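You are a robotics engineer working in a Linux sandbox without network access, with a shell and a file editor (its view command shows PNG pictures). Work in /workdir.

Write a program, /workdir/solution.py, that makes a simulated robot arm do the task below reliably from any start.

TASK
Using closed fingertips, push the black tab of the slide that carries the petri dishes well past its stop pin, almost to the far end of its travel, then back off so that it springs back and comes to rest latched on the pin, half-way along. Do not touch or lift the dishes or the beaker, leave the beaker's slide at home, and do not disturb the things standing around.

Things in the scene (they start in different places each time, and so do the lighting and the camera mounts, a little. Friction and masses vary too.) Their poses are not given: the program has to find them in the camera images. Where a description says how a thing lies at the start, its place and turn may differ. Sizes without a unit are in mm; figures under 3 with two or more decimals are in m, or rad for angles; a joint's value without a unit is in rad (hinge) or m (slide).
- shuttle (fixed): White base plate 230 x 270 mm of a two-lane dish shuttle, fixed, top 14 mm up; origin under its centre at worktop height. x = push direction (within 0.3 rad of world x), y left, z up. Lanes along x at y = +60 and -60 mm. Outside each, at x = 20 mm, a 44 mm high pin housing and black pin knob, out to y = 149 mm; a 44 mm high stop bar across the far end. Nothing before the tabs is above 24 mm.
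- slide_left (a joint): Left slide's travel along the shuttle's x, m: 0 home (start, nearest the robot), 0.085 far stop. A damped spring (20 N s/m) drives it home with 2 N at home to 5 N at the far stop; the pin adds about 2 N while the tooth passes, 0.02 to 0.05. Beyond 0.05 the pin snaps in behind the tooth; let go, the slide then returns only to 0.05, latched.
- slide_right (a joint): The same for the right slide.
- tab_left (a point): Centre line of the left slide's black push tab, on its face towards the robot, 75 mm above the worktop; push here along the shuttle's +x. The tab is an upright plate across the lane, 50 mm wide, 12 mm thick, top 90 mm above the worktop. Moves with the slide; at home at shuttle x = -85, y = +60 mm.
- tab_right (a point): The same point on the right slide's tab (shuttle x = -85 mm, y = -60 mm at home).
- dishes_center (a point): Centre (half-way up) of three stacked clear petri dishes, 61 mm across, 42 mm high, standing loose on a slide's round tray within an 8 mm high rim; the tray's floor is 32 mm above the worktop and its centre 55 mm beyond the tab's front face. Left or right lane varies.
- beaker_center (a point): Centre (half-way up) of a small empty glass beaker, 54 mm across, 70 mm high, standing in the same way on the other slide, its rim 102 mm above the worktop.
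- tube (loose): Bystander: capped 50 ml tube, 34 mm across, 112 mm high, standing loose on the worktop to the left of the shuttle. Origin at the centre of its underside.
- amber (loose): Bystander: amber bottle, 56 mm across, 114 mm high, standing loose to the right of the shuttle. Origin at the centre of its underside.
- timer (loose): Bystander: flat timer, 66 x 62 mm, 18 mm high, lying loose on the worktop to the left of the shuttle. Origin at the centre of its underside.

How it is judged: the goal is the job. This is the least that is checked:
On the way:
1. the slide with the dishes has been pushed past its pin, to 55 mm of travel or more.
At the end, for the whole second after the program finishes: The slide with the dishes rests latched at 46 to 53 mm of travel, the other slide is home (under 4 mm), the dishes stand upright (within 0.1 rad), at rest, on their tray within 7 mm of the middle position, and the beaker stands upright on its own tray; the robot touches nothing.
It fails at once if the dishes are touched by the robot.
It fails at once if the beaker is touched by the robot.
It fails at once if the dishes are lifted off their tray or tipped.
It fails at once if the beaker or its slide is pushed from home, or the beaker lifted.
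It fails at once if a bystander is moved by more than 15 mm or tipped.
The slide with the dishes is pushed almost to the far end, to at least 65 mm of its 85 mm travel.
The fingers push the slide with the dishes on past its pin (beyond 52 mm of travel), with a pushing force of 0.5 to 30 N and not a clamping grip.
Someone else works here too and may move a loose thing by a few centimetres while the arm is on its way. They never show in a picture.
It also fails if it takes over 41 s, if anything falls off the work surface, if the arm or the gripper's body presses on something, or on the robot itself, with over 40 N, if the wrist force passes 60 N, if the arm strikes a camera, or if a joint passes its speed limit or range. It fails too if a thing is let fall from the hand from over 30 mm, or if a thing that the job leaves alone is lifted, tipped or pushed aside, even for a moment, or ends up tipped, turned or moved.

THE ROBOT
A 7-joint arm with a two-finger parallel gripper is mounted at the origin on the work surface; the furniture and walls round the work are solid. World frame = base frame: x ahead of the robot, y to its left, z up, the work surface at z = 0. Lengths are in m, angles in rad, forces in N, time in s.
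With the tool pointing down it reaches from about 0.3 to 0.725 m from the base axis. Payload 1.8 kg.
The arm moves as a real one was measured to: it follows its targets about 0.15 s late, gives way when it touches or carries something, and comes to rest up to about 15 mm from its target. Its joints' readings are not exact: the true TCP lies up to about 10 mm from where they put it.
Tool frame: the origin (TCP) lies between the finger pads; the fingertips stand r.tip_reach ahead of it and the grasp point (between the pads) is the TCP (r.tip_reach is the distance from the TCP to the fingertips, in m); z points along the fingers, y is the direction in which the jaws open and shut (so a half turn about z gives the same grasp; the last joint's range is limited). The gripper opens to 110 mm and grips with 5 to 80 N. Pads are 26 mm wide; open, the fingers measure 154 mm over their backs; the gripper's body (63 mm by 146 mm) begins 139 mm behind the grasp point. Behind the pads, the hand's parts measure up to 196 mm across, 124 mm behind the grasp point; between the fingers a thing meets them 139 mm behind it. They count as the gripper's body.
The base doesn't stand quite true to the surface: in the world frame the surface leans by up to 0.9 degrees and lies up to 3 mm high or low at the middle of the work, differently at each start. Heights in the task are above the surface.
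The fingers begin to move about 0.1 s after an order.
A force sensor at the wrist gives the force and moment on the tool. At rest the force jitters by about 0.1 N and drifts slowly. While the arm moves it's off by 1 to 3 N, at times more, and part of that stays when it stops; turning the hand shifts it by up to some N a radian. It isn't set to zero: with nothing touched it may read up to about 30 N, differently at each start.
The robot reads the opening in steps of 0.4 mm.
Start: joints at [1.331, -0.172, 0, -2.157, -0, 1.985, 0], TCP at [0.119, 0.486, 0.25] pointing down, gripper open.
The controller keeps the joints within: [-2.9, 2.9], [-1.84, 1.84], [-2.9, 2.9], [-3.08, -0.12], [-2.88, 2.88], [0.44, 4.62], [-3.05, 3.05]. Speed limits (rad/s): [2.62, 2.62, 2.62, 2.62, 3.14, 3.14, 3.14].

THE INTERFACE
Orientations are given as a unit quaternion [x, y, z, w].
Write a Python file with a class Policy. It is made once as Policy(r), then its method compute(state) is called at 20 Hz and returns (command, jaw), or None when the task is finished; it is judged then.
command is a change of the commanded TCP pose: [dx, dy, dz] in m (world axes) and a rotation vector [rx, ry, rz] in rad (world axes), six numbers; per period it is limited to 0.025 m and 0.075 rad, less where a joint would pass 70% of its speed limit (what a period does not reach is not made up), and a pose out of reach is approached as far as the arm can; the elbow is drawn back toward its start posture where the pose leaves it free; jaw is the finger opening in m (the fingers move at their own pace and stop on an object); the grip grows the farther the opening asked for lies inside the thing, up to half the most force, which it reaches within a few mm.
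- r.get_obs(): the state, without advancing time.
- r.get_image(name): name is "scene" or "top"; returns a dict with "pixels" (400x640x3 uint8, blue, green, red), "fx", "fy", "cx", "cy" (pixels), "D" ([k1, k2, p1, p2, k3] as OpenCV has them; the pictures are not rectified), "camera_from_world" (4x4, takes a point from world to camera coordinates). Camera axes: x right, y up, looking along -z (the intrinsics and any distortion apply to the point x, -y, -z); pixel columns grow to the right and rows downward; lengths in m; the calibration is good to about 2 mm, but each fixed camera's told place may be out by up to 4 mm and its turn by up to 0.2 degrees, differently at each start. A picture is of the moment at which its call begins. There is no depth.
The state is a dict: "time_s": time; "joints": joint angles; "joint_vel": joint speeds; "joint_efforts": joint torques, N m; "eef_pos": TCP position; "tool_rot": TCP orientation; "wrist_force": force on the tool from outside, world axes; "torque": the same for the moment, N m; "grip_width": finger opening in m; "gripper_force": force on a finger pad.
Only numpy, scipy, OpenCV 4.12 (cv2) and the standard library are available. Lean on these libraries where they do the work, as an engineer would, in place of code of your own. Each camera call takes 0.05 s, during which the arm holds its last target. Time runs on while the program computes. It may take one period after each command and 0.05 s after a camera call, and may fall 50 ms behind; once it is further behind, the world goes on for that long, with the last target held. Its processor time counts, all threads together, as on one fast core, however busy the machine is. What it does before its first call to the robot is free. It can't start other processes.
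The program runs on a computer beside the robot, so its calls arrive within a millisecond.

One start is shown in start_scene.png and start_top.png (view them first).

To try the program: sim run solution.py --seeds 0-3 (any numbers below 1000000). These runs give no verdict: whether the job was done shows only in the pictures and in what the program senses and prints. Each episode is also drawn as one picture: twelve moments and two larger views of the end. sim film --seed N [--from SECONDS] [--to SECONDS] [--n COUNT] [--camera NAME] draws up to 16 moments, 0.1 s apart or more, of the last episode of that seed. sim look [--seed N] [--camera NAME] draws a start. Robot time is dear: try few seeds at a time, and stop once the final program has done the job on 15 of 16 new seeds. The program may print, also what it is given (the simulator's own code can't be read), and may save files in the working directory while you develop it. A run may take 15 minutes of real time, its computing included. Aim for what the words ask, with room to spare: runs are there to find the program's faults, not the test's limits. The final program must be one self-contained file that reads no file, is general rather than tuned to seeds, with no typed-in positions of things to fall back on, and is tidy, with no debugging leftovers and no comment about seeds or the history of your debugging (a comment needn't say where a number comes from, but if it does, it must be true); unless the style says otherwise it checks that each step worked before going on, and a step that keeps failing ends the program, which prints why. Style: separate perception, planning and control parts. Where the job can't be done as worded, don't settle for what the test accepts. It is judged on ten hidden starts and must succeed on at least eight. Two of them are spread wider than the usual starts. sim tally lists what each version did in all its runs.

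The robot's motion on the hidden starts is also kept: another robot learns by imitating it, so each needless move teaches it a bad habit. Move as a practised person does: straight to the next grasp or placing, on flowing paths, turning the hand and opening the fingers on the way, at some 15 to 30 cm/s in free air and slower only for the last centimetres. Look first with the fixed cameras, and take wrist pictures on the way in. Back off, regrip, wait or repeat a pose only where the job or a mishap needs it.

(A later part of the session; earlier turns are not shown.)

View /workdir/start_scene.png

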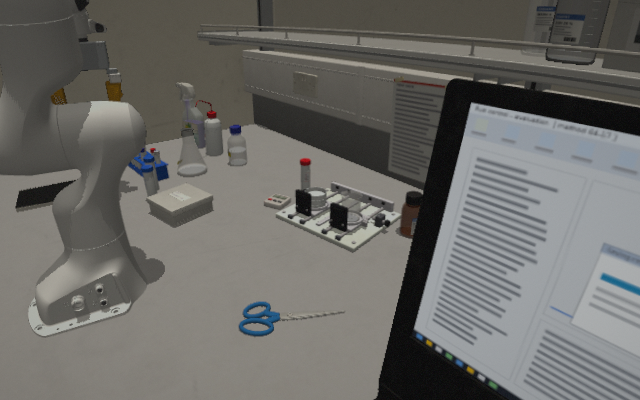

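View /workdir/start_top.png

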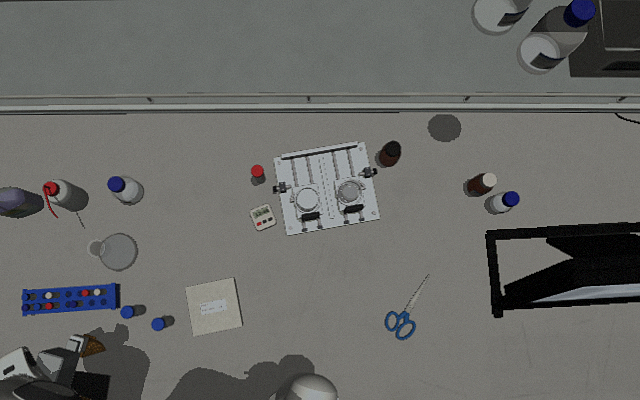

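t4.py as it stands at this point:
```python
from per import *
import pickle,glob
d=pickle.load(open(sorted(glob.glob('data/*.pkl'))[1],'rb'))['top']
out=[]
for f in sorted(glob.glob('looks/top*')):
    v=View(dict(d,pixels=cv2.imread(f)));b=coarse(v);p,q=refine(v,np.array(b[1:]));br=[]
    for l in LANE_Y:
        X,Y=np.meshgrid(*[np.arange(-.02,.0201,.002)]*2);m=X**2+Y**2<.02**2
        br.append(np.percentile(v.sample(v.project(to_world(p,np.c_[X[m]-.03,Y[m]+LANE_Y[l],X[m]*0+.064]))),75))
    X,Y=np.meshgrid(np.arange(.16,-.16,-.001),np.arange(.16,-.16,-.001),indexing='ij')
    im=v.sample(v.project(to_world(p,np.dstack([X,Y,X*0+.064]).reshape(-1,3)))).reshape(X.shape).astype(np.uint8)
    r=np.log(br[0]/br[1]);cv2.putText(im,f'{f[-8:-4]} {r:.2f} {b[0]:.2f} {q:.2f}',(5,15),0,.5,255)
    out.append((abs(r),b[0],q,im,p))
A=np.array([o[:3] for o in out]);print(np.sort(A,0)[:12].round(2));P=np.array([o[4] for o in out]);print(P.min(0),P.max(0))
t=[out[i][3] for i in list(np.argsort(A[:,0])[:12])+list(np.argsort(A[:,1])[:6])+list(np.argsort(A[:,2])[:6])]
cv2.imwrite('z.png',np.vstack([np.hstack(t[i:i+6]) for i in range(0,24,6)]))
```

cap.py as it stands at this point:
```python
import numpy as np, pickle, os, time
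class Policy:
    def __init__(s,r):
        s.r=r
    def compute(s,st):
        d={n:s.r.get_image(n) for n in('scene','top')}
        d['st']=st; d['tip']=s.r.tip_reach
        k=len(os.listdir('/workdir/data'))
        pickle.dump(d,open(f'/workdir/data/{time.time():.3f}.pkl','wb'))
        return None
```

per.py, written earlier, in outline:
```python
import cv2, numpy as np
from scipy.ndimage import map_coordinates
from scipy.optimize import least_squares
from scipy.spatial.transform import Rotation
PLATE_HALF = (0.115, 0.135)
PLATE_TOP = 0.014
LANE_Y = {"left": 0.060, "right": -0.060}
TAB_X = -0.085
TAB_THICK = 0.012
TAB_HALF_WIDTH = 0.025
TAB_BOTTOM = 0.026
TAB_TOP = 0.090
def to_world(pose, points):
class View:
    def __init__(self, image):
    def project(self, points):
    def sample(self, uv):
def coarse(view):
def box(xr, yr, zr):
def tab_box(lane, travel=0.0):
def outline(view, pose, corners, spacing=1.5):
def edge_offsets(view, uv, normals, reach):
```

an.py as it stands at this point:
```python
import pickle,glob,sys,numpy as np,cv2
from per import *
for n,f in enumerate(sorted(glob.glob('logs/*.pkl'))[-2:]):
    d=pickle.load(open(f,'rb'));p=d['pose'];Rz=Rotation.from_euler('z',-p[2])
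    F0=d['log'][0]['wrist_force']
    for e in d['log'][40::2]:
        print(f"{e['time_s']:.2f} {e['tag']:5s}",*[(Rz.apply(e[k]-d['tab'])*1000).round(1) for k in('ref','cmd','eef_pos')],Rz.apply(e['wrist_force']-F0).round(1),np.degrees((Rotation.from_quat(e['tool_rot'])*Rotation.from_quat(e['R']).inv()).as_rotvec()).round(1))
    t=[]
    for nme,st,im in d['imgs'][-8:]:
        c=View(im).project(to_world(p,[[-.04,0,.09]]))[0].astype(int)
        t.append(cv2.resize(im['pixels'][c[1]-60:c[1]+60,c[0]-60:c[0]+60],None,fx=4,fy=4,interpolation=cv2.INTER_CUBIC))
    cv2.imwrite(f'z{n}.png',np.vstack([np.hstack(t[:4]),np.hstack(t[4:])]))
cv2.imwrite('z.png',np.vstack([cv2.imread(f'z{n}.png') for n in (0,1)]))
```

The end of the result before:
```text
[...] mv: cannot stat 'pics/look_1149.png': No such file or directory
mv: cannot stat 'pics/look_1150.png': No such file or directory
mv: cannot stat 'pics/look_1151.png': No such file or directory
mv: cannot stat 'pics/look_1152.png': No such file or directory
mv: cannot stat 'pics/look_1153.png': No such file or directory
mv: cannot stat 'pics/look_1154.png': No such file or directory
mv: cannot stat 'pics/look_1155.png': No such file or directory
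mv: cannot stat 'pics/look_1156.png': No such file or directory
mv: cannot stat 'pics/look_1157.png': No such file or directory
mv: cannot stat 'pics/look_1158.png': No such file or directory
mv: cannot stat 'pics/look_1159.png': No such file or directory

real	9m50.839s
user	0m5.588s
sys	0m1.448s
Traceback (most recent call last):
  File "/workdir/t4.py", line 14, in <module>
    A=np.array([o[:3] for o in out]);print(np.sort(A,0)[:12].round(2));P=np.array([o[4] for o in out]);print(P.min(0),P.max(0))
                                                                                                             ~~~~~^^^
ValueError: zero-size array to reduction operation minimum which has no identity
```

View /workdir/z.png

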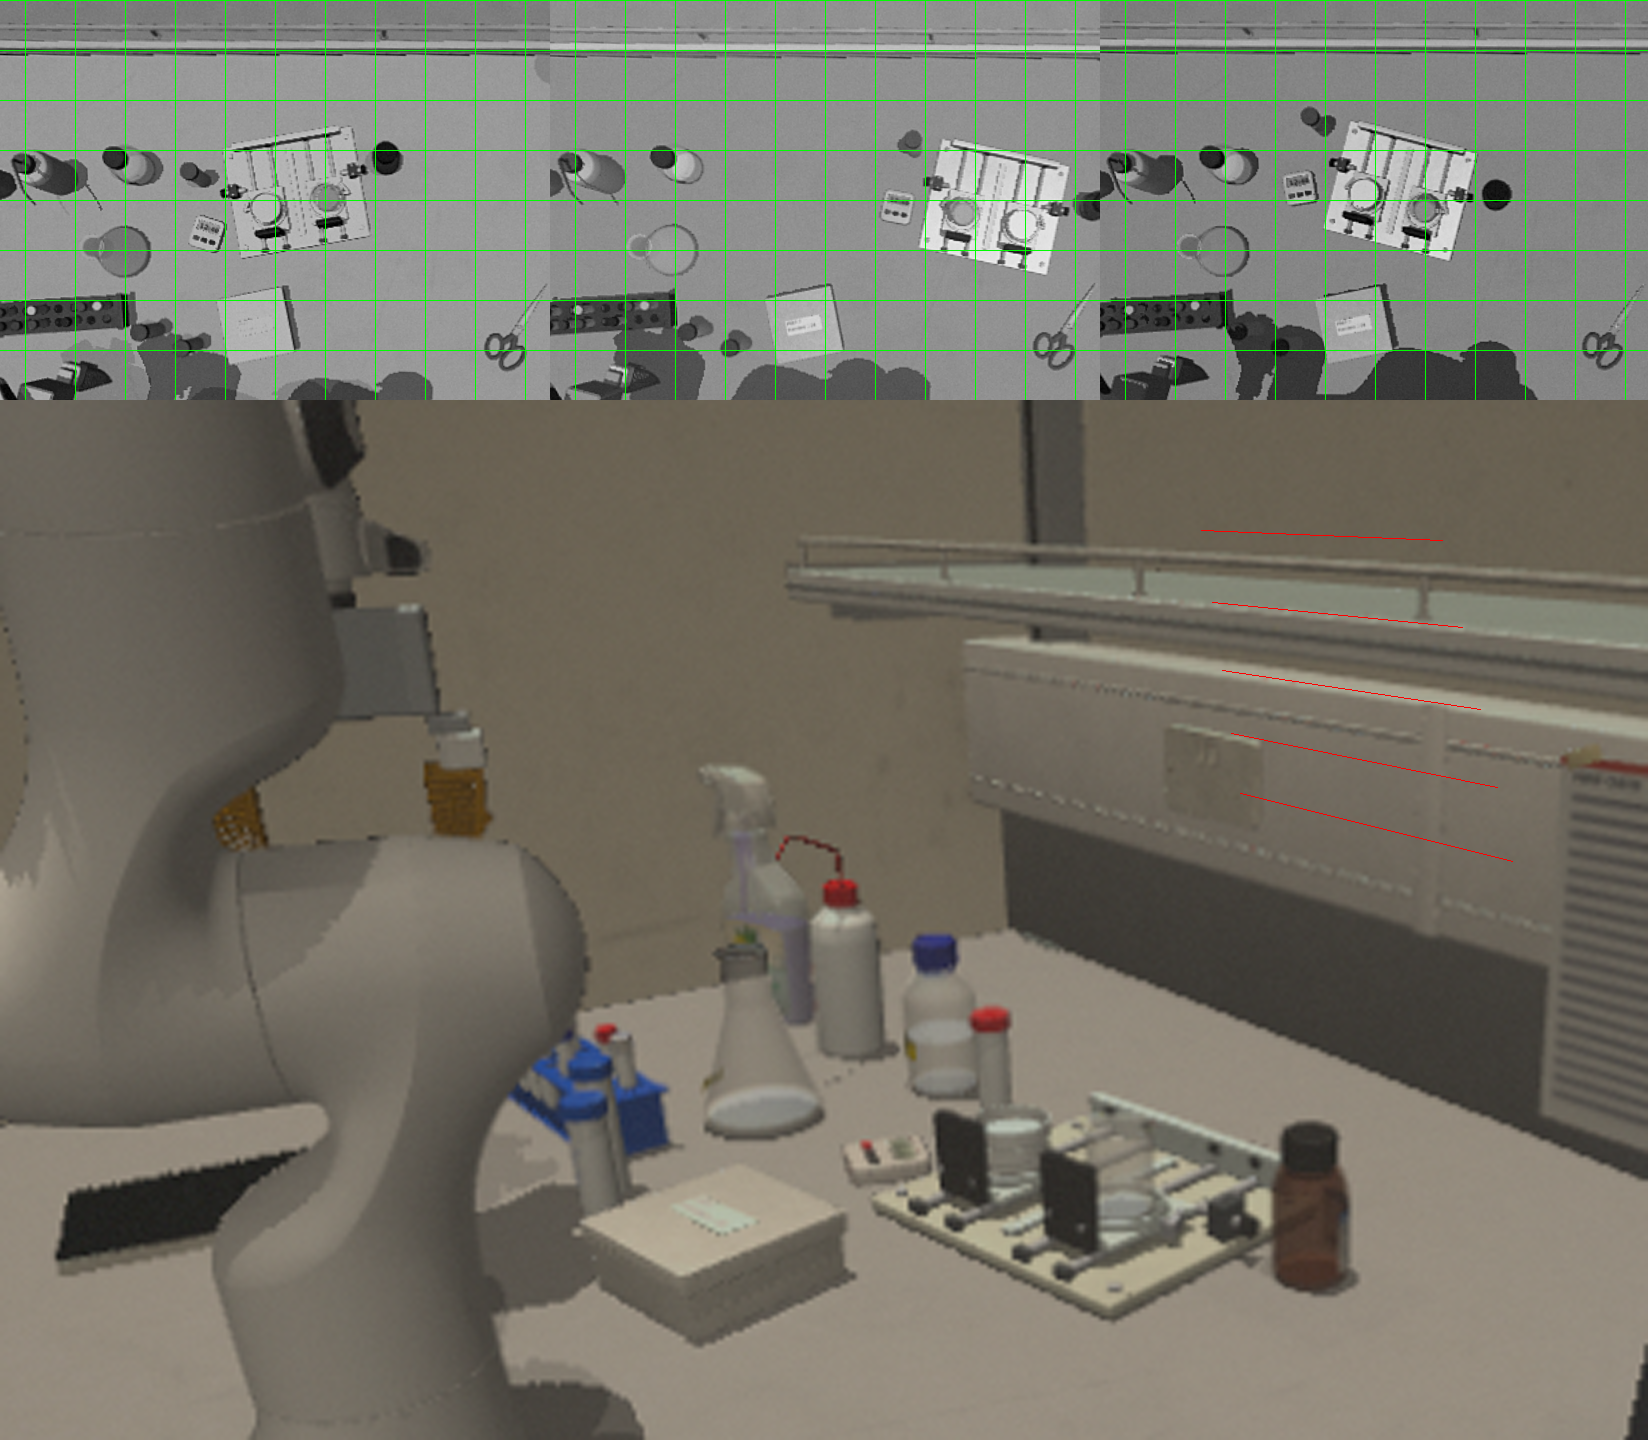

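```bash
cd /workdir; ls pics | sort -V | sed -n '1,7p;$p'; i=1000; for f in $(ls pics/look_* | sort -V | tail -160); do mv $f looks/top_$i.png; i=$((i+1)); done; python t4.py
```

View /workdir/z.png

```text
film_26_3.png
film_26_4.png
look_1.png
look_2.png
look_3.png
look_4.png
look_5.png
look_162.png
[[0.08 0.41 0.61]
 [0.12 0.48 0.61]
 [0.15 0.48 0.63]
 [0.15 0.49 0.65]
 [0.15 0.49 0.66]
 [0.17 0.49 0.66]
 [0.17 0.5  0.67]
 [0.18 0.51 0.67]
 [0.2  0.52 0.67]
 [0.2  0.52 0.67]
 [0.2  0.52 0.67]
 [0.21 0.53 0.68]]
[ 0.48702671 -0.21128585 -0.30090177] [0.59595196 0.21690436 0.31955704]
```

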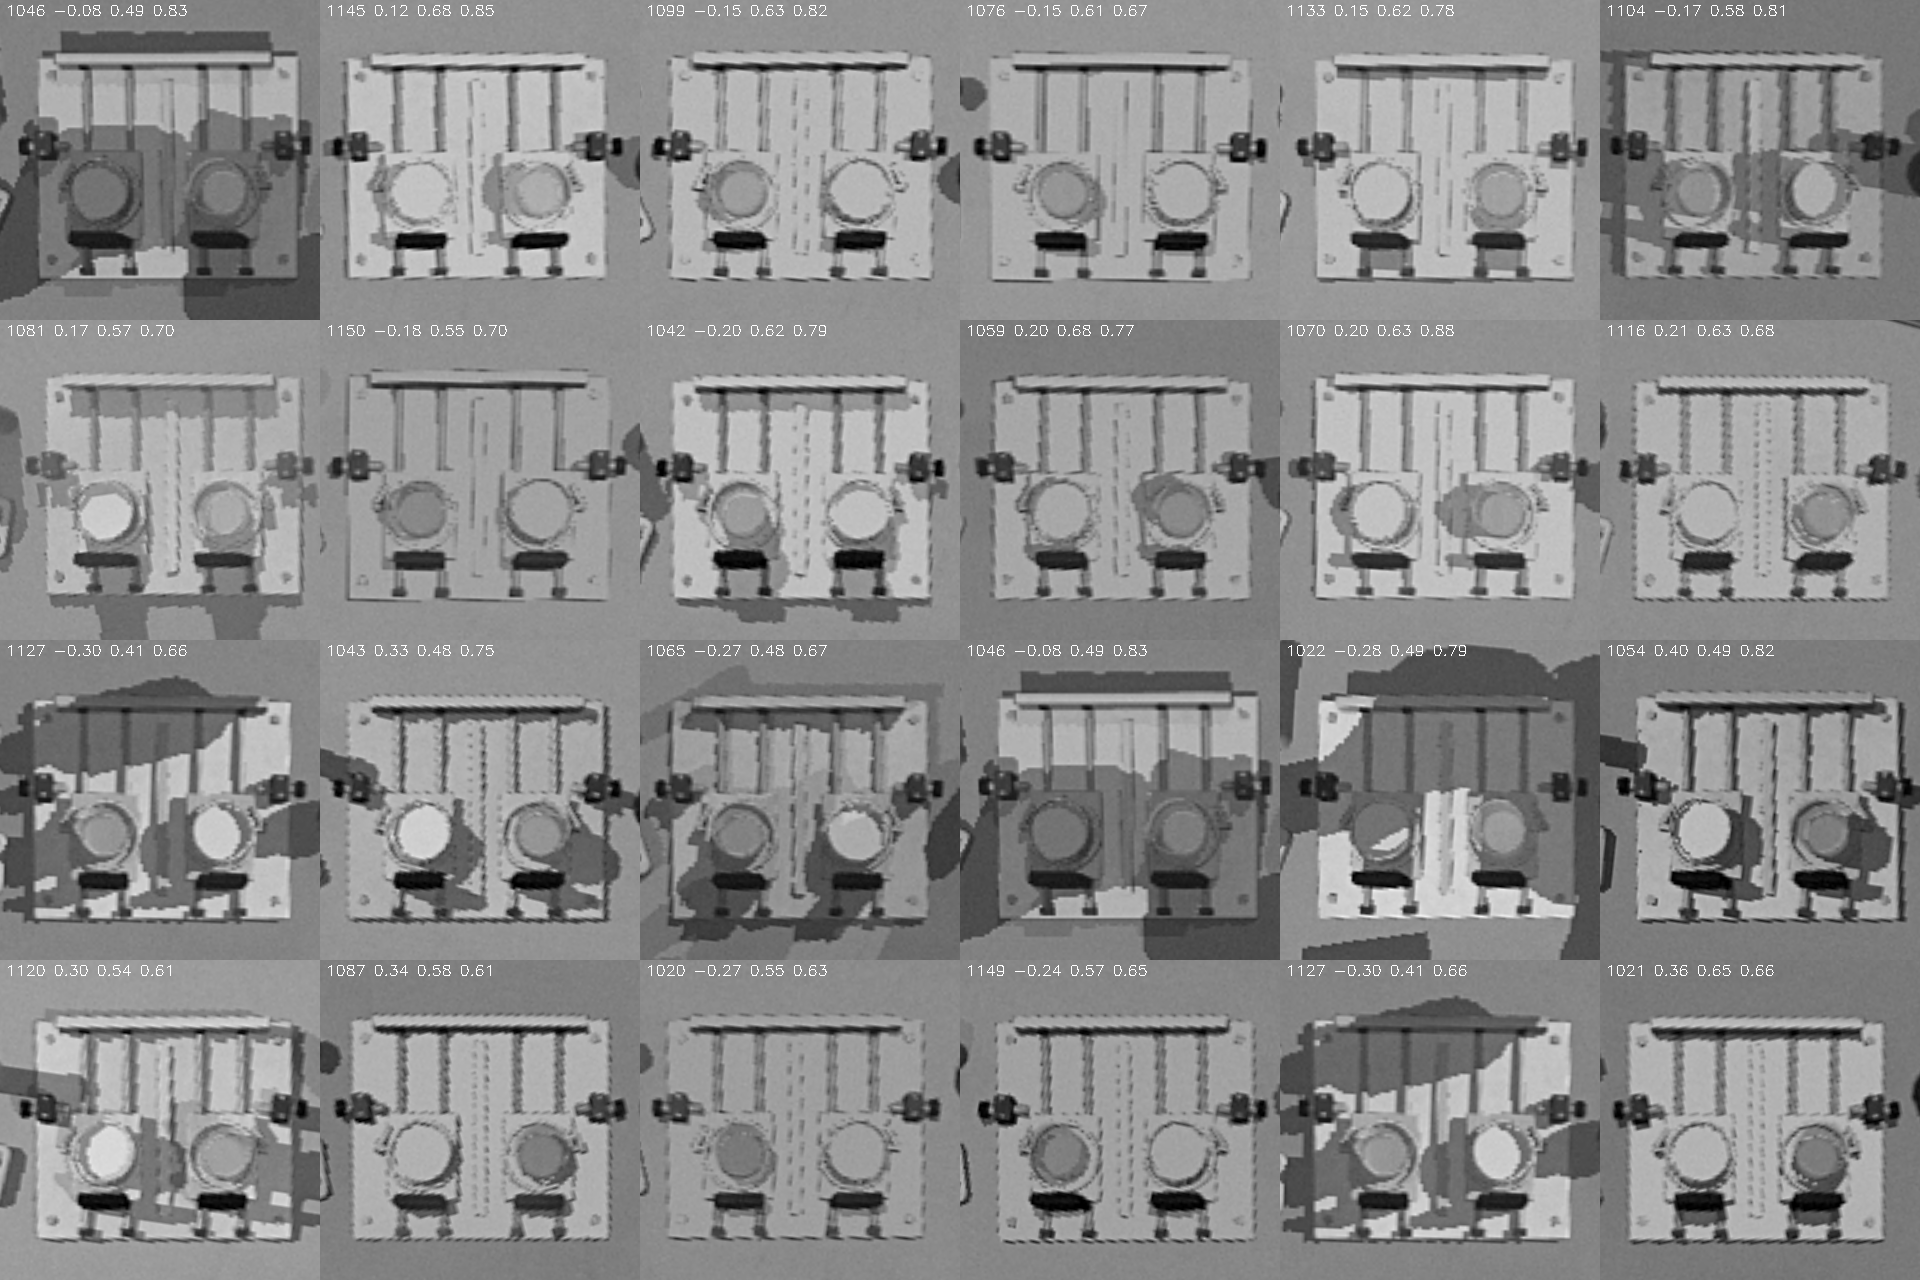

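```bash
cd /workdir; for s in 1046 1022 1104 1127 1145 1065; do sim run cap.py --seeds $s >/dev/null; done; cat > t5.py <<'E'
from per import *
import pickle,glob
D=[pickle.load(open(f,'rb')) for f in sorted(glob.glob('data/*.pkl'))]
rows=[]
for d in D[24:]+[D[20],D[23]]:
    v=View(d['top']);p,q=refine(v,np.array(coarse(v)[1:]));t=[]
    for n in('top','scene'):
        c=View(d[n]).project(to_world(p,[[-.04,0,.06]]))[0].astype(int)
        im=cv2.resize(d[n]['pixels'][c[1]-25:c[1]+25,c[0]-40:c[0]+40],None,fx=6,fy=6,interpolation=cv2.INTER_CUBIC)
        t.append(cv2.normalize(im,None,0,255,cv2.NORM_MINMAX))
    rows.append(np.hstack(t))
cv2.imwrite('z.png',np.hstack([np.vstack(rows[:4]),np.vstack(rows[4:])]))
E
python t5.py
```

View /workdir/z.png

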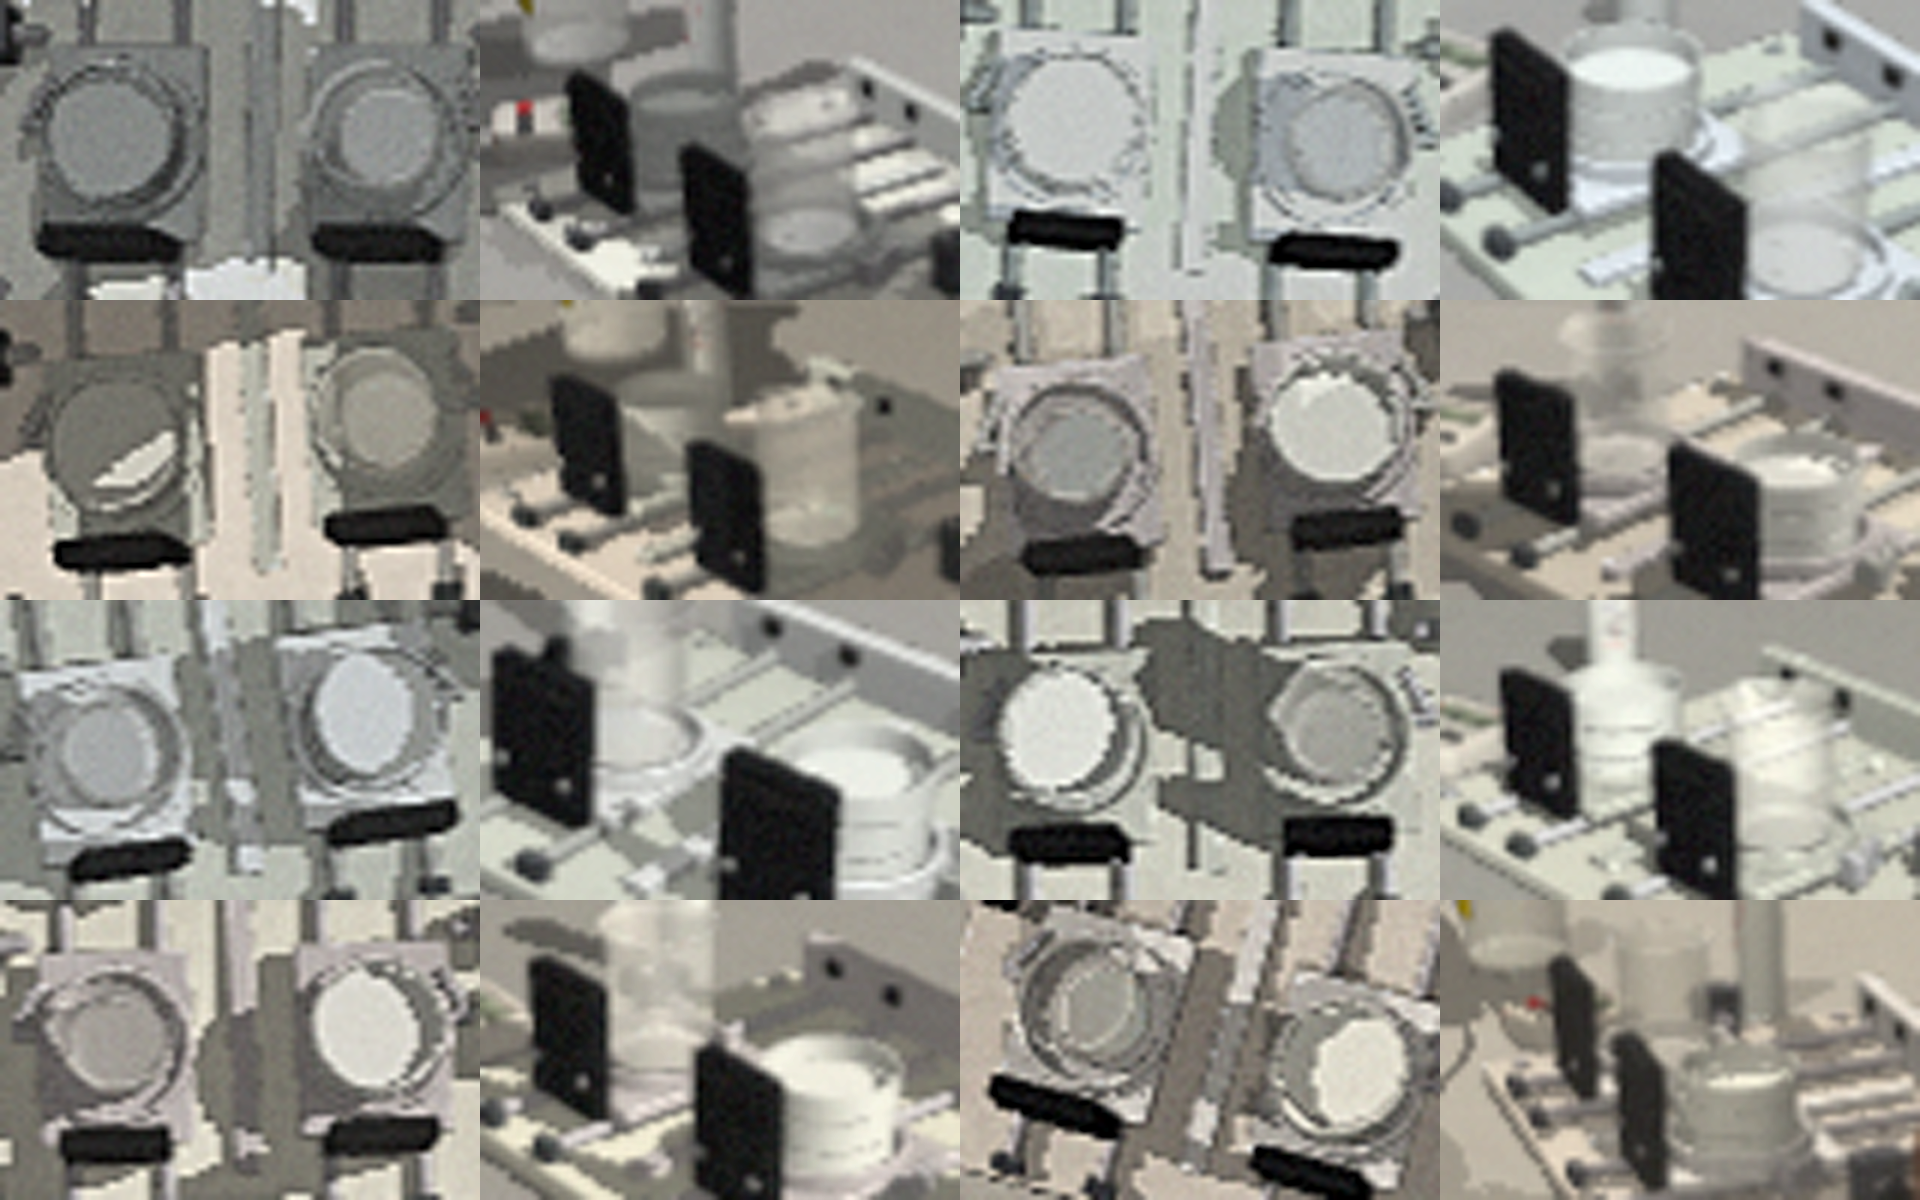

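```bash
cd /workdir; cat > t6.py <<'E'
from per import *
import pickle,glob,os
if not os.path.exists('set.pkl'):
    D=[pickle.load(open(f,'rb'))['top'] for f in sorted(glob.glob('data/*.pkl'))]
    S=[]
    for nm,im in [(str(i),d) for i,d in enumerate(D)]+[(f[-8:-4],dict(D[1],pixels=cv2.imread(f))) for f in sorted(glob.glob('looks/top*'))]:
        v=View(im);p,q=refine(v,np.array(coarse(v)[1:]));br={}
        for l in LANE_Y:
            X,Y=np.meshgrid(*[np.arange(-.02,.0201,.002)]*2);m=X**2+Y**2<.02**2
            br[l]=np.percentile(v.sample(v.project(to_world(p,np.c_[X[m]-.03,Y[m]+LANE_Y[l],X[m]*0+.064]))),75)
        S.append((nm,im,p,'left' if nm in('1046','1022','24','25') else max(br,key=br.get),abs(np.log(br['left']/br['right']))))
    pickle.dump(S,open('set.pkl','wb'))
S=pickle.load(open('set.pkl','rb'))
ang=np.linspace(0,2*np.pi,48,endpoint=False);rad=np.arange(.010,.0361,.001)
def polar(v,p,l,z,dx=0,dy=0):
    P=np.dstack([-.03+dx+np.outer(rad,np.cos(ang)),LANE_Y[l]+dy+np.outer(rad,np.sin(ang)),np.full((len(rad),48),z)])
    return np.log(v.sample(v.project(to_world(p,P.reshape(-1,3)))).reshape(len(rad),48))
np.set_printoptions(linewidth=200,suppress=True)
for z in (.036,.064):
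  A={0:[],1:[]}
  for nm,im,p,l,b in S:
    v=View(im)
    for k in LANE_Y:
        g=polar(v,p,k,z);A[k==l].append(np.median(g[:-3]-g[3:],axis=1))
  print(z,((rad[:-3]+.0015)*1000))
  for k in A: print(k);print((np.percentile(A[k],[2,50,98],axis=0)*100).round(1))
# flatness: share of flat annulus
for z,r0,r1 in[(.064,.017,.024),(.064,.018,.025),(.05,.018,.024),(.036,.018,.024)]:
 for q in(25,40,50):
  M=[]
  for nm,im,p,l,b in S:
    v=View(im);f={}
    for k in LANE_Y:
        g=polar(v,p,k,z)[(rad>r0-1e-6)&(rad<r1+1e-6)];f[k==l]=np.percentile(np.ptp(g,axis=0),q)
    M.append((round(np.log(f[0]/f[1]),2).item(),nm,round(float(b),2)))
  print(z,r0,r1,q,sorted(M)[:6],[m for m in M if m[1] in('24','25','1046','1022')])
E
python t6.py
```

```text
0.036 [11.5 12.5 13.5 14.5 15.5 16.5 17.5 18.5 19.5 20.5 21.5 22.5 23.5 24.5 25.5 26.5 27.5 28.5 29.5 30.5 31.5 32.5 33.5 34.5]
0
[[ -1.1  -1.3  -1.6  -2.1  -2.   -1.8  -1.7  -1.7  -0.8  -1.2  -2.6  -3.9  -9.7 -18.1 -26.1 -26.3 -21.7 -19.8 -12.1 -11.9 -17.9 -25.1 -25.  -19.9]
 [ -0.2  -0.2  -0.1   0.1   0.5   1.1   2.1   3.8   6.3   8.4   9.8   8.2   3.6  -1.9  -4.7  -5.1  -2.2   1.    3.6   3.5   1.1  -3.7  -8.7  -7.3]
 [  0.9   1.1   1.4   2.3   3.9   6.5   9.1  13.3  17.6  20.4  20.9  19.   17.9  16.2  12.9  10.3   9.1  11.6  12.3  14.9  11.1   8.1   7.3   1.9]]
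1
[[ -0.7  -0.6  -0.6  -0.7  -0.9  -0.9  -0.8  -0.9  -1.1  -1.4  -1.5  -1.2  -1.2  -0.9  -0.6  -1.   -1.2  -1.6  -2.   -4.6 -11.1 -26.4 -26.9 -21.1]
 [ -0.   -0.   -0.   -0.1  -0.1  -0.2  -0.2  -0.3  -0.4  -0.4  -0.1   0.2   0.5   1.4   4.4   8.   10.1  10.6  11.6   8.6   1.1  -4.   -8.1  -6.5]
 [  0.5   0.5   0.6   0.5   0.4   0.7   1.1   1.6   2.5   4.9   3.1  10.1  15.6  18.9  24.7  27.9  30.   30.   27.3  24.8  22.2  16.6  13.4  11.6]]
0.064 [11.5 12.5 13.5 14.5 15.5 16.5 17.5 18.5 19.5 20.5 21.5 22.5 23.5 24.5 25.5 26.5 27.5 28.5 29.5 30.5 31.5 32.5 33.5 34.5]
0
[[ -1.   -1.   -1.2  -1.5  -2.   -2.4  -3.1  -2.8  -2.2  -2.   -2.2  -1.1  -3.8  -7.7 -14.5 -20.6 -30.2 -33.  -27.1 -22.7 -16.6 -14.  -11.   -9.2]
 [  0.2   0.4   0.5   0.6   0.7   0.8   1.1   1.5   2.5   3.3   4.3   5.8   7.2   7.1   5.4   0.7  -5.5 -10.  -11.   -8.9  -5.   -3.   -1.9  -1.2]
 [  1.9   2.7   3.2   4.1   4.7   6.5   8.   11.3  12.6  13.7  15.1  18.2  20.3  21.   19.9  12.9   8.1   6.2   3.5   4.5   7.3   7.9   6.9   4.2]]
1
[[ -0.6  -0.5  -0.6  -0.6  -0.6  -0.7  -0.8  -0.9  -1.   -1.3  -1.7  -1.9  -1.5  -2.1  -1.7  -1.7  -0.7   0.1   0.2  -5.9 -16.4 -22.7 -18.2 -18.6]
 [ -0.   -0.   -0.   -0.1  -0.   -0.1  -0.1  -0.2  -0.4  -0.5  -0.7  -0.7  -0.2   2.3   7.9  15.   19.7  18.3  13.6   7.4   0.9  -3.2  -5.5  -6.6]
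 [  0.6   0.6   0.6   0.7   0.6   0.5   0.6   0.9   1.2   1.7   2.5   3.    8.3  17.2  26.7  34.   39.1  43.2  34.8  31.1  29.7  21.1   7.4   2.9]]
0.064 0.017 0.024 25 [(0.3700000047683716, '1033', 0.34), (0.4099999964237213, '1029', 0.38), (0.6299999952316284, '1130', 0.3), (0.7599999904632568, '1127', 0.3), (0.8700000047683716, '1156', 0.38), (0.9300000071525574, '1069', 0.35)] [(1.1200000047683716, '24', 0.08), (1.190000057220459, '25', 0.27), (1.7699999809265137, '1022', 0.28), (1.399999976158142, '1046', 0.08)]
0.064 0.017 0.024 40 [(0.33000001311302185, '1029', 0.38), (0.47999998927116394, '1033', 0.34), (0.5099999904632568, '1130', 0.3), (0.6000000238418579, '1118', 0.32), (0.9100000262260437, '1127', 0.3), (0.949999988079071, '1056', 0.28)] [(1.059999942779541, '24', 0.08), (1.590000033378601, '25', 0.27), (1.7000000476837158, '1022', 0.28), (1.2300000190734863, '1046', 0.08)]
0.064 0.017 0.024 50 [(0.1899999976158142, '1023', 0.23), (0.38999998569488525, '1029', 0.38), (0.38999998569488525, '1120', 0.3), (0.5299999713897705, '1033', 0.34), (0.6100000143051147, '1118', 0.32), (0.6399999856948853, '1127', 0.3)] [(0.9900000095367432, '24', 0.08), (1.2999999523162842, '25', 0.27), (1.5700000524520874, '1022', 0.28), (1.1799999475479126, '1046', 0.08)]
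0.064 0.018 0.025 25 [(0.36000001430511475, '1033', 0.34), (0.46000000834465027, '1029', 0.38), (0.5099999904632568, '1069', 0.35), (0.5600000023841858, '1127', 0.3), (0.5899999737739563, '1056', 0.28), (0.6600000262260437, '1130', 0.3)] [(1.1699999570846558, '24', 0.08), (1.6399999856948853, '25', 0.27), (1.7799999713897705, '1022', 0.28), (1.2999999523162842, '1046', 0.08)]
0.064 0.018 0.025 40 [(0.28999999165534973, '1069', 0.35), (0.3400000035762787, '1029', 0.38), (0.3799999952316284, '1033', 0.34), (0.44999998807907104, '1056', 0.28), (0.49000000953674316, '1127', 0.3), (0.6299999952316284, '1130', 0.3)] [(1.149999976158142, '24', 0.08), (1.3600000143051147, '25', 0.27), (1.7699999809265137, '1022', 0.28), (1.159999966621399, '1046', 0.08)]
0.064 0.018 0.025 50 [(-0.3799999952316284, '1023', 0.23), (-0.019999999552965164, '1069', 0.35), (0.029999999329447746, '1120', 0.3), (0.10999999940395355, '1037', 0.24), (0.33000001311302185, '1056', 0.28), (0.33000001311302185, '1127', 0.3)] [(1.100000023841858, '24', 0.08), (1.2599999904632568, '25', 0.27), (1.6399999856948853, '1022', 0.28), (1.1299999952316284, '1046', 0.08)]
0.05 0.018 0.024 25 [(0.7699999809265137, '1033', 0.34), (1.1200000047683716, '1069', 0.35), (1.1200000047683716, '1116', 0.21), (1.2000000476837158, '1120', 0.3), (1.2599999904632568, '26', 0.17), (1.2999999523162842, '1127', 0.3)] [(1.4900000095367432, '24', 0.08), (1.75, '25', 0.27), (2.200000047683716, '1022', 0.28), (1.9299999475479126, '1046', 0.08)]
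0.05 0.018 0.024 40 [(0.3199999928474426, '26', 0.17), (0.7200000286102295, '1033', 0.34), (0.7300000190734863, '1029', 0.38), (0.9300000071525574, '1120', 0.3), (1.0, '1104', 0.17), (1.0700000524520874, '1002', 0.29)] [(1.3899999856948853, '24', 0.08), (1.7400000095367432, '25', 0.27), (2.0, '1022', 0.28), (1.5099999904632568, '1046', 0.08)]
0.05 0.018 0.024 50 [(0.12999999523162842, '26', 0.17), (0.46000000834465027, '1120', 0.3), (0.5600000023841858, '1104', 0.17), (0.6499999761581421, '1029', 0.38), (0.6800000071525574, '1033', 0.34), (0.8199999928474426, '20', 0.31)] [(1.1100000143051147, '24', 0.08), (1.4500000476837158, '25', 0.27), (1.6799999475479126, '1022', 0.28), (1.190000057220459, '1046', 0.08)]
0.036 0.018 0.024 25 [(0.38999998569488525, '1104', 0.17), (0.5199999809265137, '1153', 0.4), (0.7300000190734863, '1002', 0.29), (0.8799999952316284, '1127', 0.3), (0.9399999976158142, '1120', 0.3), (0.9800000190734863, '26', 0.17)] [(1.7699999809265137, '24', 0.08), (1.4600000381469727, '25', 0.27), (1.7799999713897705, '1022', 0.28), (1.7000000476837158, '1046', 0.08)]
0.036 0.018 0.024 40 [(-0.17000000178813934, '26', 0.17), (-0.09000000357627869, '1104', 0.17), (0.3700000047683716, '1120', 0.3), (0.38999998569488525, '1127', 0.3), (0.4000000059604645, '27', 0.3), (0.4699999988079071, '1153', 0.4)] [(1.600000023841858, '24', 0.08), (1.3799999952316284, '25', 0.27), (1.7200000286102295, '1022', 0.28), (1.5299999713897705, '1046', 0.08)]
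0.036 0.018 0.024 50 [(-0.3400000035762787, '26', 0.17), (-0.05000000074505806, '1104', 0.17), (0.09000000357627869, '27', 0.3), (0.15000000596046448, '1127', 0.3), (0.25999999046325684, '1120', 0.3), (0.33000001311302185, '20', 0.31)] [(0.8100000023841858, '24', 0.08), (1.100000023841858, '25', 0.27), (1.3700000047683716, '1022', 0.28), (0.5400000214576721, '1046', 0.08)]
```

```bash
cd /workdir; cat > solution.py <<'E'
"""Push the slide that carries the petri dishes past its pin and let it latch.

The top camera gives the shuttle's pose and the lane of the dishes. The closed
fingertips swing round to that lane's tab, find it by touch, push it almost to
the far stop and ease back until the pin holds it. Both cameras check the result.
Lengths are in m, angles in rad, forces in N.
"""
from collections import deque

import cv2
import numpy as np
from scipy.integrate import cumulative_trapezoid
from scipy.interpolate import BPoly
from scipy.ndimage import map_coordinates
from scipy.optimize import least_squares
from scipy.spatial.transform import Rotation, Slerp

# The shuttle, in its own frame.
PLATE_HALF_X, PLATE_HALF_Y, PLATE_TOP = 0.115, 0.135, 0.014
LANE_Y = {"left": 0.060, "right": -0.060}
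TAB_X, TAB_THICKNESS, TAB_HALF_WIDTH = -0.085, 0.012, 0.025
TAB_BOTTOM, TAB_TOP = 0.026, 0.090
TRAY_X = TAB_X + 0.055
PIN_X, PIN_OUTER_Y = 0.020, 0.149
LATCHED_TRAVEL, FULL_TRAVEL = 0.050, 0.085

PERIOD = 0.05
ATTEMPTS = 3
UP = np.array([0.0, 0.0, 1.0])


class StepFailed(Exception):
    """A step did not work; the message says why."""


# ---------------------------------------------------------------- perception

MIN_MATCH = 0.3             # correlation with the shuttle's template
MIN_EDGE_SHARE = 0.45       # share of a model outline that lies on picture edges
MIN_LANE_MARGIN = 0.25


def to_world(pose, points):
    """Shuttle-frame points in the world, for a shuttle pose (x, y, yaw)."""
    turn = Rotation.from_euler("z", pose[2]).as_matrix()
    return np.asarray(points) @ turn.T + [pose[0], pose[1], 0.0]


def box_corners(xs, ys, zs):
    return np.array([[x, y, z] for x in xs for y in ys for z in zs])


def tab_corners(lane):
    y = LANE_Y[lane]
    return box_corners((TAB_X, TAB_X + TAB_THICKNESS),
                       (y - TAB_HALF_WIDTH, y + TAB_HALF_WIDTH), (TAB_BOTTOM, TAB_TOP))


class View:
    """One calibrated picture, reduced to its brightness."""

    def __init__(self, image):
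        self.brightness = cv2.cvtColor(image["pixels"], cv2.COLOR_BGR2GRAY).astype(np.float32)
        self.matrix = np.array([[image["fx"], 0.0, image["cx"]],
                                [0.0, image["fy"], image["cy"]],
                                [0.0, 0.0, 1.0]])
        self.distortion = np.asarray(image["D"], float)
        extrinsic = np.diag([1.0, -1.0, -1.0, 1.0]) @ image["camera_from_world"]
        self.rvec = cv2.Rodrigues(extrinsic[:3, :3])[0]
        self.tvec = extrinsic[:3, 3].copy()

    def project(self, points):
        pixels, _ = cv2.projectPoints(points.reshape(-1, 3), self.rvec, self.tvec,
                                      self.matrix, self.distortion)
        return pixels.reshape(points.shape[:-1] + (2,))

    def sample(self, pixels):
        return map_coordinates(self.brightness, [pixels[..., 1], pixels[..., 0]],
                               order=1, mode="nearest")

    def log_brightness(self, points):
        return np.log(self.sample(self.project(points)) + 1.0)

    def edge_rise(self, pixels, normals):
        """Relative rise in brightness across each pixel, along its normal."""
        bright, dark = self.sample(pixels + normals), self.sample(pixels - normals)
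        return (bright - dark) / (bright + dark + 80.0)

    def outline(self, pose, corners, spacing=1.5):
        """Shuttle-frame points on a convex part's outline, and outward picture normals."""
        pixels = self.project(to_world(pose, corners))
        hull = cv2.convexHull(pixels.astype(np.float32), returnPoints=False).ravel()
        points, normals = [], []
        for a, b in zip(hull, np.roll(hull, -1)):
            du, dv = pixels[b] - pixels[a]
            length = np.hypot(du, dv)
            for share in np.arange(1.5, length - 1.0, spacing) / length:
                points.append(corners[a] + share * (corners[b] - corners[a]))
                normals.append([dv / length, -du / length])
        return np.array(points), np.array(normals)


def search_shuttle(top):
    """Rough pose: match a white plate with black tabs and pins to a plan view."""
    cell, half = 0.004, 42
    xs, ys = np.arange(0.20, 0.90, cell), np.arange(-0.52, 0.52, cell)
    grid = np.stack(np.meshgrid(xs, ys, [0.045], indexing="ij"), axis=-1)[:, :, 0]
    plan = top.log_brightness(grid)
    u, v = np.mgrid[-half:half + 1, -half:half + 1] * cell
    matches = []
    for yaw in np.linspace(-0.48, 0.48, 25):
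        x = np.cos(yaw) * u + np.sin(yaw) * v
        y = np.abs(np.cos(yaw) * v - np.sin(yaw) * u)
        template = np.zeros(x.shape, np.float32)
        template[(abs(x) < PLATE_HALF_X) & (y < PLATE_HALF_Y)] = 0.3
        template[(abs(x - TAB_X - TAB_THICKNESS / 2) < 0.009)
                 & (abs(y - LANE_Y["left"]) < TAB_HALF_WIDTH)] = -1.3
        template[(abs(x - PIN_X) < 0.010) & (y > PIN_OUTER_Y - 0.042) & (y < PIN_OUTER_Y)] = -1.0
        scores = cv2.matchTemplate(plan, cv2.GaussianBlur(template, (0, 0), 1.0),
                                   cv2.TM_CCOEFF_NORMED)
        _, score, _, (column, row) = cv2.minMaxLoc(scores)
        matches.append((score, xs[row + half], ys[column + half], yaw))
    score, *pose = max(matches)
    if score < MIN_MATCH:
        raise StepFailed(f"no shuttle in the top picture (match {score:.2f})")
    return np.array(pose)


def locate_shuttle(top):
    """Shuttle pose (x, y, yaw), fitted to the edges of the plate and both tabs."""
    pose = search_shuttle(top)
    plate = box_corners((-PLATE_HALF_X, PLATE_HALF_X), (-PLATE_HALF_Y, PLATE_HALF_Y), (PLATE_TOP,))
    for reach in (3.0, 1.5):
        plate_points, plate_normals = top.outline(pose, plate, spacing=3.0)
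        parts = [(plate_points, -plate_normals)]
        parts += [top.outline(pose, tab_corners(lane)) for lane in LANE_Y]
        points, normals = (np.vstack(arrays) for arrays in zip(*parts))
        steps = np.arange(-reach, reach + 0.1, 0.25)[:, None, None]
        candidates = top.project(to_world(pose, points)) + steps * normals
        rise = top.edge_rise(candidates, normals)
        edges = candidates[rise.argmax(axis=0), np.arange(len(points))]
        seen = rise.max(axis=0) > 0.04

        def misfit(trial):
            return ((top.project(to_world(trial, points)) - edges) * normals).sum(axis=1)[seen]

        fit = least_squares(misfit, pose, loss="cauchy", f_scale=0.5, x_scale=[1, 1, 10])
        pose = fit.x
    share = np.count_nonzero(abs(fit.fun) < 1.0) / len(points)
    if share < MIN_EDGE_SHARE:
        raise StepFailed(f"the shuttle's outline fits badly ({share:.0%} of its edges)")
    return pose


def dish_likeness(top, pose, lane):
    """High for the dishes, which look like one wide, even, bright disc from above.

    The beaker is darker, and the edge of its floor crosses a ring on which the
    dishes are still even. That edge shows in shadow too.
    """
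    angles = np.linspace(0.0, 2 * np.pi, 48, endpoint=False)
    spokes = np.column_stack([np.cos(angles), np.sin(angles), np.zeros_like(angles)])

    def rings(radii):
        points = radii[:, None, None] * spokes + [TRAY_X, LANE_Y[lane], 0.050]
        return top.log_brightness(to_world(pose, points))

    unevenness = np.percentile(np.ptp(rings(np.linspace(0.018, 0.024, 7)), axis=0), 25)
    brightness = np.percentile(rings(np.linspace(0.004, 0.018, 8)), 75)
    return 2.0 * brightness - np.log(unevenness + 1e-3)


def find_dish_lane(top, pose):
    margin = dish_likeness(top, pose, "left") - dish_likeness(top, pose, "right")
    if abs(margin) < MIN_LANE_MARGIN:
        raise StepFailed("cannot tell the dishes from the beaker")
    return "left" if margin > 0 else "right"


class SlideGauge:
    """Reads a slide's travel from its tab's outline in one fixed camera.

    It is zeroed on a picture with both slides at home, which takes out that
    camera's mounting error.
    """

    def __init__(self, home_view, pose, lane):
        outlines = {name: home_view.outline(pose, tab_corners(name)) for name in LANE_Y}
        points, normals = (np.vstack(arrays) for arrays in zip(*outlines.values()))
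        shifts = np.mgrid[-5:5.1:0.25, -5:5.1:0.25].reshape(2, -1, 1).transpose(1, 2, 0)
        pixels = home_view.project(to_world(pose, points)) + shifts
        shift = shifts[home_view.edge_rise(pixels, normals).mean(axis=1).argmax()]

        points, self.normals = outlines[lane]
        self.travels = np.arange(-0.005, FULL_TRAVEL + 0.005, 0.0005)
        moved = points + self.travels[:, None, None] * [1.0, 0.0, 0.0]
        self.pixels = home_view.project(to_world(pose, moved)) + shift

    def read(self, view):
        """(travel, share of the tab's outline that is seen there)."""
        rise = view.edge_rise(self.pixels, self.normals)
        best = np.tanh(rise / 0.2).mean(axis=1).argmax()
        return self.travels[best], np.mean(rise[best] > 0.05)


# ------------------------------------------------------------------ planning

PUSH_HEIGHT = 0.070         # of the fingertips' leading edge
TIP_HALF_WIDTH = 0.008
STANDOFF = 0.030            # before the tab, where the slow approach begins
PUSH_TRAVEL = 0.077
FREE_SPEED, TOUCH_SPEED, PUSH_SPEED, RELEASE_SPEED, CLEAR_SPEED = 0.28, 0.05, 0.07, 0.06, 0.16
SPEED_UP, SLOW_DOWN = 0.7, 0.35


class PushLine:
    """The TCP's line along a lane; depth 0 is where the tips should meet the tab at home."""

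    def __init__(self, pose, lane, tip_reach):
        tab = to_world(pose, [TAB_X, LANE_Y[lane], PUSH_HEIGHT])
        # The hand leans back so that the tips lead: more when far out, to keep the
        # wrist from the shelf, and less when close in, where the elbow is folded.
        lean = np.interp(np.hypot(tab[0], tab[1]), [0.38, 0.50], [0.10, 0.26])
        self.rotation = Rotation.from_euler("ZYX", [pose[2], -lean, np.pi])
        self.direction = np.array([np.cos(pose[2]), np.sin(pose[2]), 0.0])
        self.origin = tab - self.rotation.apply([TIP_HALF_WIDTH, 0.0, tip_reach])

    def point(self, depth):
        return self.origin + depth * self.direction

    def depth(self, position):
        return (position - self.origin) @ self.direction


def approach_curve(start, line):
    """Points on an arc round the base that stays high, then dips into the push line."""
    end = line.point(-STANDOFF)
    x, y, z = np.transpose([start, end - 0.035 * line.direction + 0.16 * UP,
                            end - 0.040 * line.direction, end])
    knots = np.column_stack([np.hypot(x, y), np.arctan2(y, x), z])
    over = [knots[1, 0], (knots[0, 1] + 2 * knots[1, 1]) / 3, start[2]]
    bezier = BPoly(np.insert(knots, 1, over, axis=0)[:, None], [0.0, 1.0])
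    radius, bearing, height = bezier(np.linspace(0.0, 1.0, 400)).T
    return np.column_stack([radius * np.cos(bearing), radius * np.sin(bearing), height])


def plan_approach(start, start_rotation, line):
    """One pose per period, from rest to the standoff, arriving at touching speed."""
    points = approach_curve(start, line)
    distance = np.r_[0.0, np.linalg.norm(np.diff(points, axis=0), axis=1).cumsum()]
    speed = np.minimum(np.sqrt(0.03 ** 2 + 2 * SPEED_UP * distance),
                       np.sqrt(TOUCH_SPEED ** 2 + 2 * SLOW_DOWN * (distance[-1] - distance)))
    time = cumulative_trapezoid(1.0 / np.minimum(speed, FREE_SPEED), distance, initial=0.0)
    ticks = np.linspace(0.0, time[-1], round(time[-1] / PERIOD) + 1)[1:]
    positions = np.column_stack([np.interp(ticks, time, axis) for axis in points.T])
    turned = np.sin(np.pi / 2 * np.minimum(ticks / (0.85 * time[-1]), 1.0)) ** 2
    rotations = Slerp([0.0, 1.0], Rotation.concatenate([start_rotation, line.rotation]))(turned)
    return list(zip(positions, rotations))


# ------------------------------------------------------------------- control

LAG_PERIODS = 4             # the arm trails its target by about this much
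TRIM_GAIN, TRIM_LIMIT, TRIM_RANGE = 0.08, 0.020, 0.08
STROKE_GAIN, STROKE_ACCELERATION, CREEP_SPEED = 5.0, 0.5, 0.015
STROKE_TOLERANCE, STROKE_TIMEOUT = 0.002, 5.0
CONTACT_FORCE, STOP_FORCE = 1.6, 18.0
CONTACT_WINDOW = 0.022      # the tab is expected within this of depth 0
JAW_CLOSED = 0.0


class Arm:
    """Moves the closed hand to and along a push line; each motion yields commands."""

    def __init__(self, robot, line):
        self.robot, self.line = robot, line
        state = robot.get_obs()
        self.target = np.array(state["eef_pos"])
        self.rotation = Rotation.from_quat(state["tool_rot"])
        self.references = deque([self.target], maxlen=LAG_PERIODS)
        self.trim = np.zeros(3)
        self.speed = 0.0

    def depth(self):
        return self.line.depth(self.robot.get_obs()["eef_pos"])

    def resistance(self):
        """Force against the push, including the sensor's unknown offset."""
        return -self.robot.get_obs()["wrist_force"] @ self.line.direction

    def command(self, reference, rotation):
        """Command for a reference pose; near the lane, sideways and height errors are trimmed."""
        line = self.line
        if np.linalg.norm(reference - line.point(line.depth(reference))) < TRIM_RANGE:
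            error = self.references[0] - self.robot.get_obs()["eef_pos"]
            error -= (error @ line.direction) * line.direction
            self.trim = np.clip(self.trim + TRIM_GAIN * error, -TRIM_LIMIT, TRIM_LIMIT)
        self.references.append(reference)
        step = reference + self.trim - self.target
        turn = (rotation * self.rotation.inv()).as_rotvec()
        self.target, self.rotation = self.target + step, rotation
        return np.r_[step, turn], JAW_CLOSED

    def advance(self, speed):
        """Command for one period along the line, with limited acceleration."""
        change = STROKE_ACCELERATION * PERIOD
        self.speed += np.clip(speed - self.speed, -change, change)
        depth = self.line.depth(self.references[-1]) + self.speed * PERIOD
        return self.command(self.line.point(depth), self.line.rotation)

    def approach(self):
        for position, rotation in plan_approach(self.target, self.rotation, self.line):
            yield self.command(position, rotation)
        self.speed = TOUCH_SPEED

    def touch(self):
        """Advance until the force steps up; returns (depth of contact, unloaded force).

        The depth is None if no step is felt where the tab is expected.
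        """
        depths, forces = [], []
        for _ in range(round(STROKE_TIMEOUT / PERIOD)):
            depths.append(self.depth())
            forces.append(self.resistance())
            unloaded = np.median(forces[-9:-3] or forces)
            if (len(forces) > 5 and depths[-2] > -CONTACT_WINDOW
                    and min(forces[-2:]) > unloaded + CONTACT_FORCE):
                return np.mean(depths[-3:-1]), unloaded
            if depths[-1] > CONTACT_WINDOW:
                return None, unloaded
            if forces[-1] > unloaded + STOP_FORCE:
                break
            yield self.advance(TOUCH_SPEED)
        raise StepFailed("the hand is blocked before the tab")

    def stroke(self, goal, speed, force_limit=np.inf, stop=True):
        """Go to a measured depth, allowing for the motion that the arm has yet to follow."""
        sign = np.sign(goal - self.depth())
        for _ in range(round(STROKE_TIMEOUT / PERIOD)):
            remaining = sign * (goal - self.depth())
            if remaining < STROKE_TOLERANCE or self.resistance() > force_limit:
                return
            remaining -= sign * (self.references[-1] - self.references[0]) @ self.line.direction
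            braked = np.clip(STROKE_GAIN * remaining, CREEP_SPEED if remaining > 0 else 0.0, speed)
            yield self.advance(sign * (braked if stop else speed))
        raise StepFailed("the hand does not get along the lane")


# ------------------------------------------------------------------ the task

TRAVEL_TOLERANCE = 0.006    # of a slide's travel as the cameras read it


class Policy:
    def __init__(self, r):
        self.robot = r
        self.gauges = {}
        self.commands = self.run()

    def compute(self, state):
        try:
            return next(self.commands, None)
        except StepFailed as failure:
            print(f"Stopped: {failure}")
            return None

    def look(self, camera):
        return View(self.robot.get_image(camera))

    def survey(self):
        """Find the lane to push and zero the gauges on it."""
        for attempt in range(1, ATTEMPTS + 1):
            top = self.look("top")
            try:
                pose = locate_shuttle(top)
                lane = find_dish_lane(top, pose)
                break
            except StepFailed:
                if attempt == ATTEMPTS:
                    raise
        self.gauges = {"top": SlideGauge(top, pose, lane),
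                       "scene": SlideGauge(self.look("scene"), pose, lane)}
        print(f"The dishes are in the {lane} lane.")
        return PushLine(pose, lane, self.robot.tip_reach)

    def read_travel(self, *cameras):
        """The slide's travel in the camera that sees its tab best; None if none does."""
        readings = [self.gauges[camera].read(self.look(camera)) for camera in cameras]
        travel, share = max(readings, key=lambda reading: reading[1])
        return travel if share >= MIN_EDGE_SHARE else None

    def push(self, arm):
        """Push the slide almost to its far stop; returns the depth of the tab at home."""
        contact, unloaded = yield from arm.touch()
        home = 0.0 if contact is None else contact
        for _ in range(ATTEMPTS):
            yield from arm.stroke(home + PUSH_TRAVEL, PUSH_SPEED, unloaded + STOP_FORCE)
            depth, load = arm.depth(), arm.resistance() - unloaded
            seen = self.read_travel("scene")
            travel = depth - home if seen is None else seen
            if travel > PUSH_TRAVEL - TRAVEL_TOLERANCE and (seen is not None or load > CONTACT_FORCE):
                print(f"Pushed to {travel * 1000:.0f} mm with {load:.1f} N.")
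                return depth - travel
            if load > STOP_FORCE or abs(depth - travel) > CONTACT_WINDOW:
                break
            home = depth - travel
        print(f"The push fell short, at {travel * 1000:.0f} mm with {load:.1f} N.")
        return None

    def run(self):
        arm = Arm(self.robot, self.survey())
        yield from arm.approach()
        for _ in range(ATTEMPTS):
            home = yield from self.push(arm)
            yield from arm.stroke(home + LATCHED_TRAVEL - 0.002, RELEASE_SPEED, stop=False)
            yield from arm.stroke(home, CLEAR_SPEED)
            travel = self.read_travel("top", "scene")
            print(travel)
            return
E
cat > t7.py <<'E'
from solution import *
import pickle,glob,time
S=pickle.load(open('set.pkl','rb'));M=[];t=time.process_time()
for nm,im,p,l,b in S:
    v=View(im);q=locate_shuttle(v);m=dish_likeness(v,q,'left')-dish_likeness(v,q,'right')
    M.append([m*(1 if l=='left' else -1),*(q-p)])
M=np.array(M);print(np.sort(M[:,0])[:8],abs(M[:,1:]).max(0),(time.process_time()-t)/len(S))
for f in sorted(glob.glob('logs/*.pkl')):
    d=pickle.load(open(f,'rb'));G={n:SlideGauge(View(im),d['pose'],d['lane']) for n,st,im in d['imgs'][:2]}
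    for n,st,im in d['imgs']: print(n,np.round((st['eef_pos']-d['tab'])@[np.cos(d['pose'][2]),np.sin(d['pose'][2]),0],4),np.round(G[n].read(View(im)),4))
E
python t7.py
```

```text
[0.69839478 1.20440006 1.31892204 1.41924191 1.42342091 1.42556953
 1.46540833 1.51917458] [0.00218196 0.00759471 0.00859716] 0.09763640529999999
top -0.2563 [-0.  1.]
scene -0.2563 [-5.e-04  1.e+00]
scene 0.0262 [0.021  0.7544]
scene 0.0407 [0.0355 0.7368]
scene 0.0596 [0.055  0.7368]
scene 0.0756 [0.0705 0.7193]
top 0.0756 [0.0735 0.8   ]
scene 0.0133 [0.049  0.9825]
top 0.0133 [0.05 1.  ]
top -0.4536 [-0.  1.]
scene -0.4536 [-0.  1.]
scene 0.0272 [0.0155 0.7619]
scene 0.0387 [0.0255 0.7381]
scene 0.0501 [0.037  0.7619]
scene 0.0782 [0.066  0.7619]
top 0.0782 [0.072  0.5185]
scene 0.0124 [0.0495 1.    ]
top 0.0124 [0.0505 1.    ]
```

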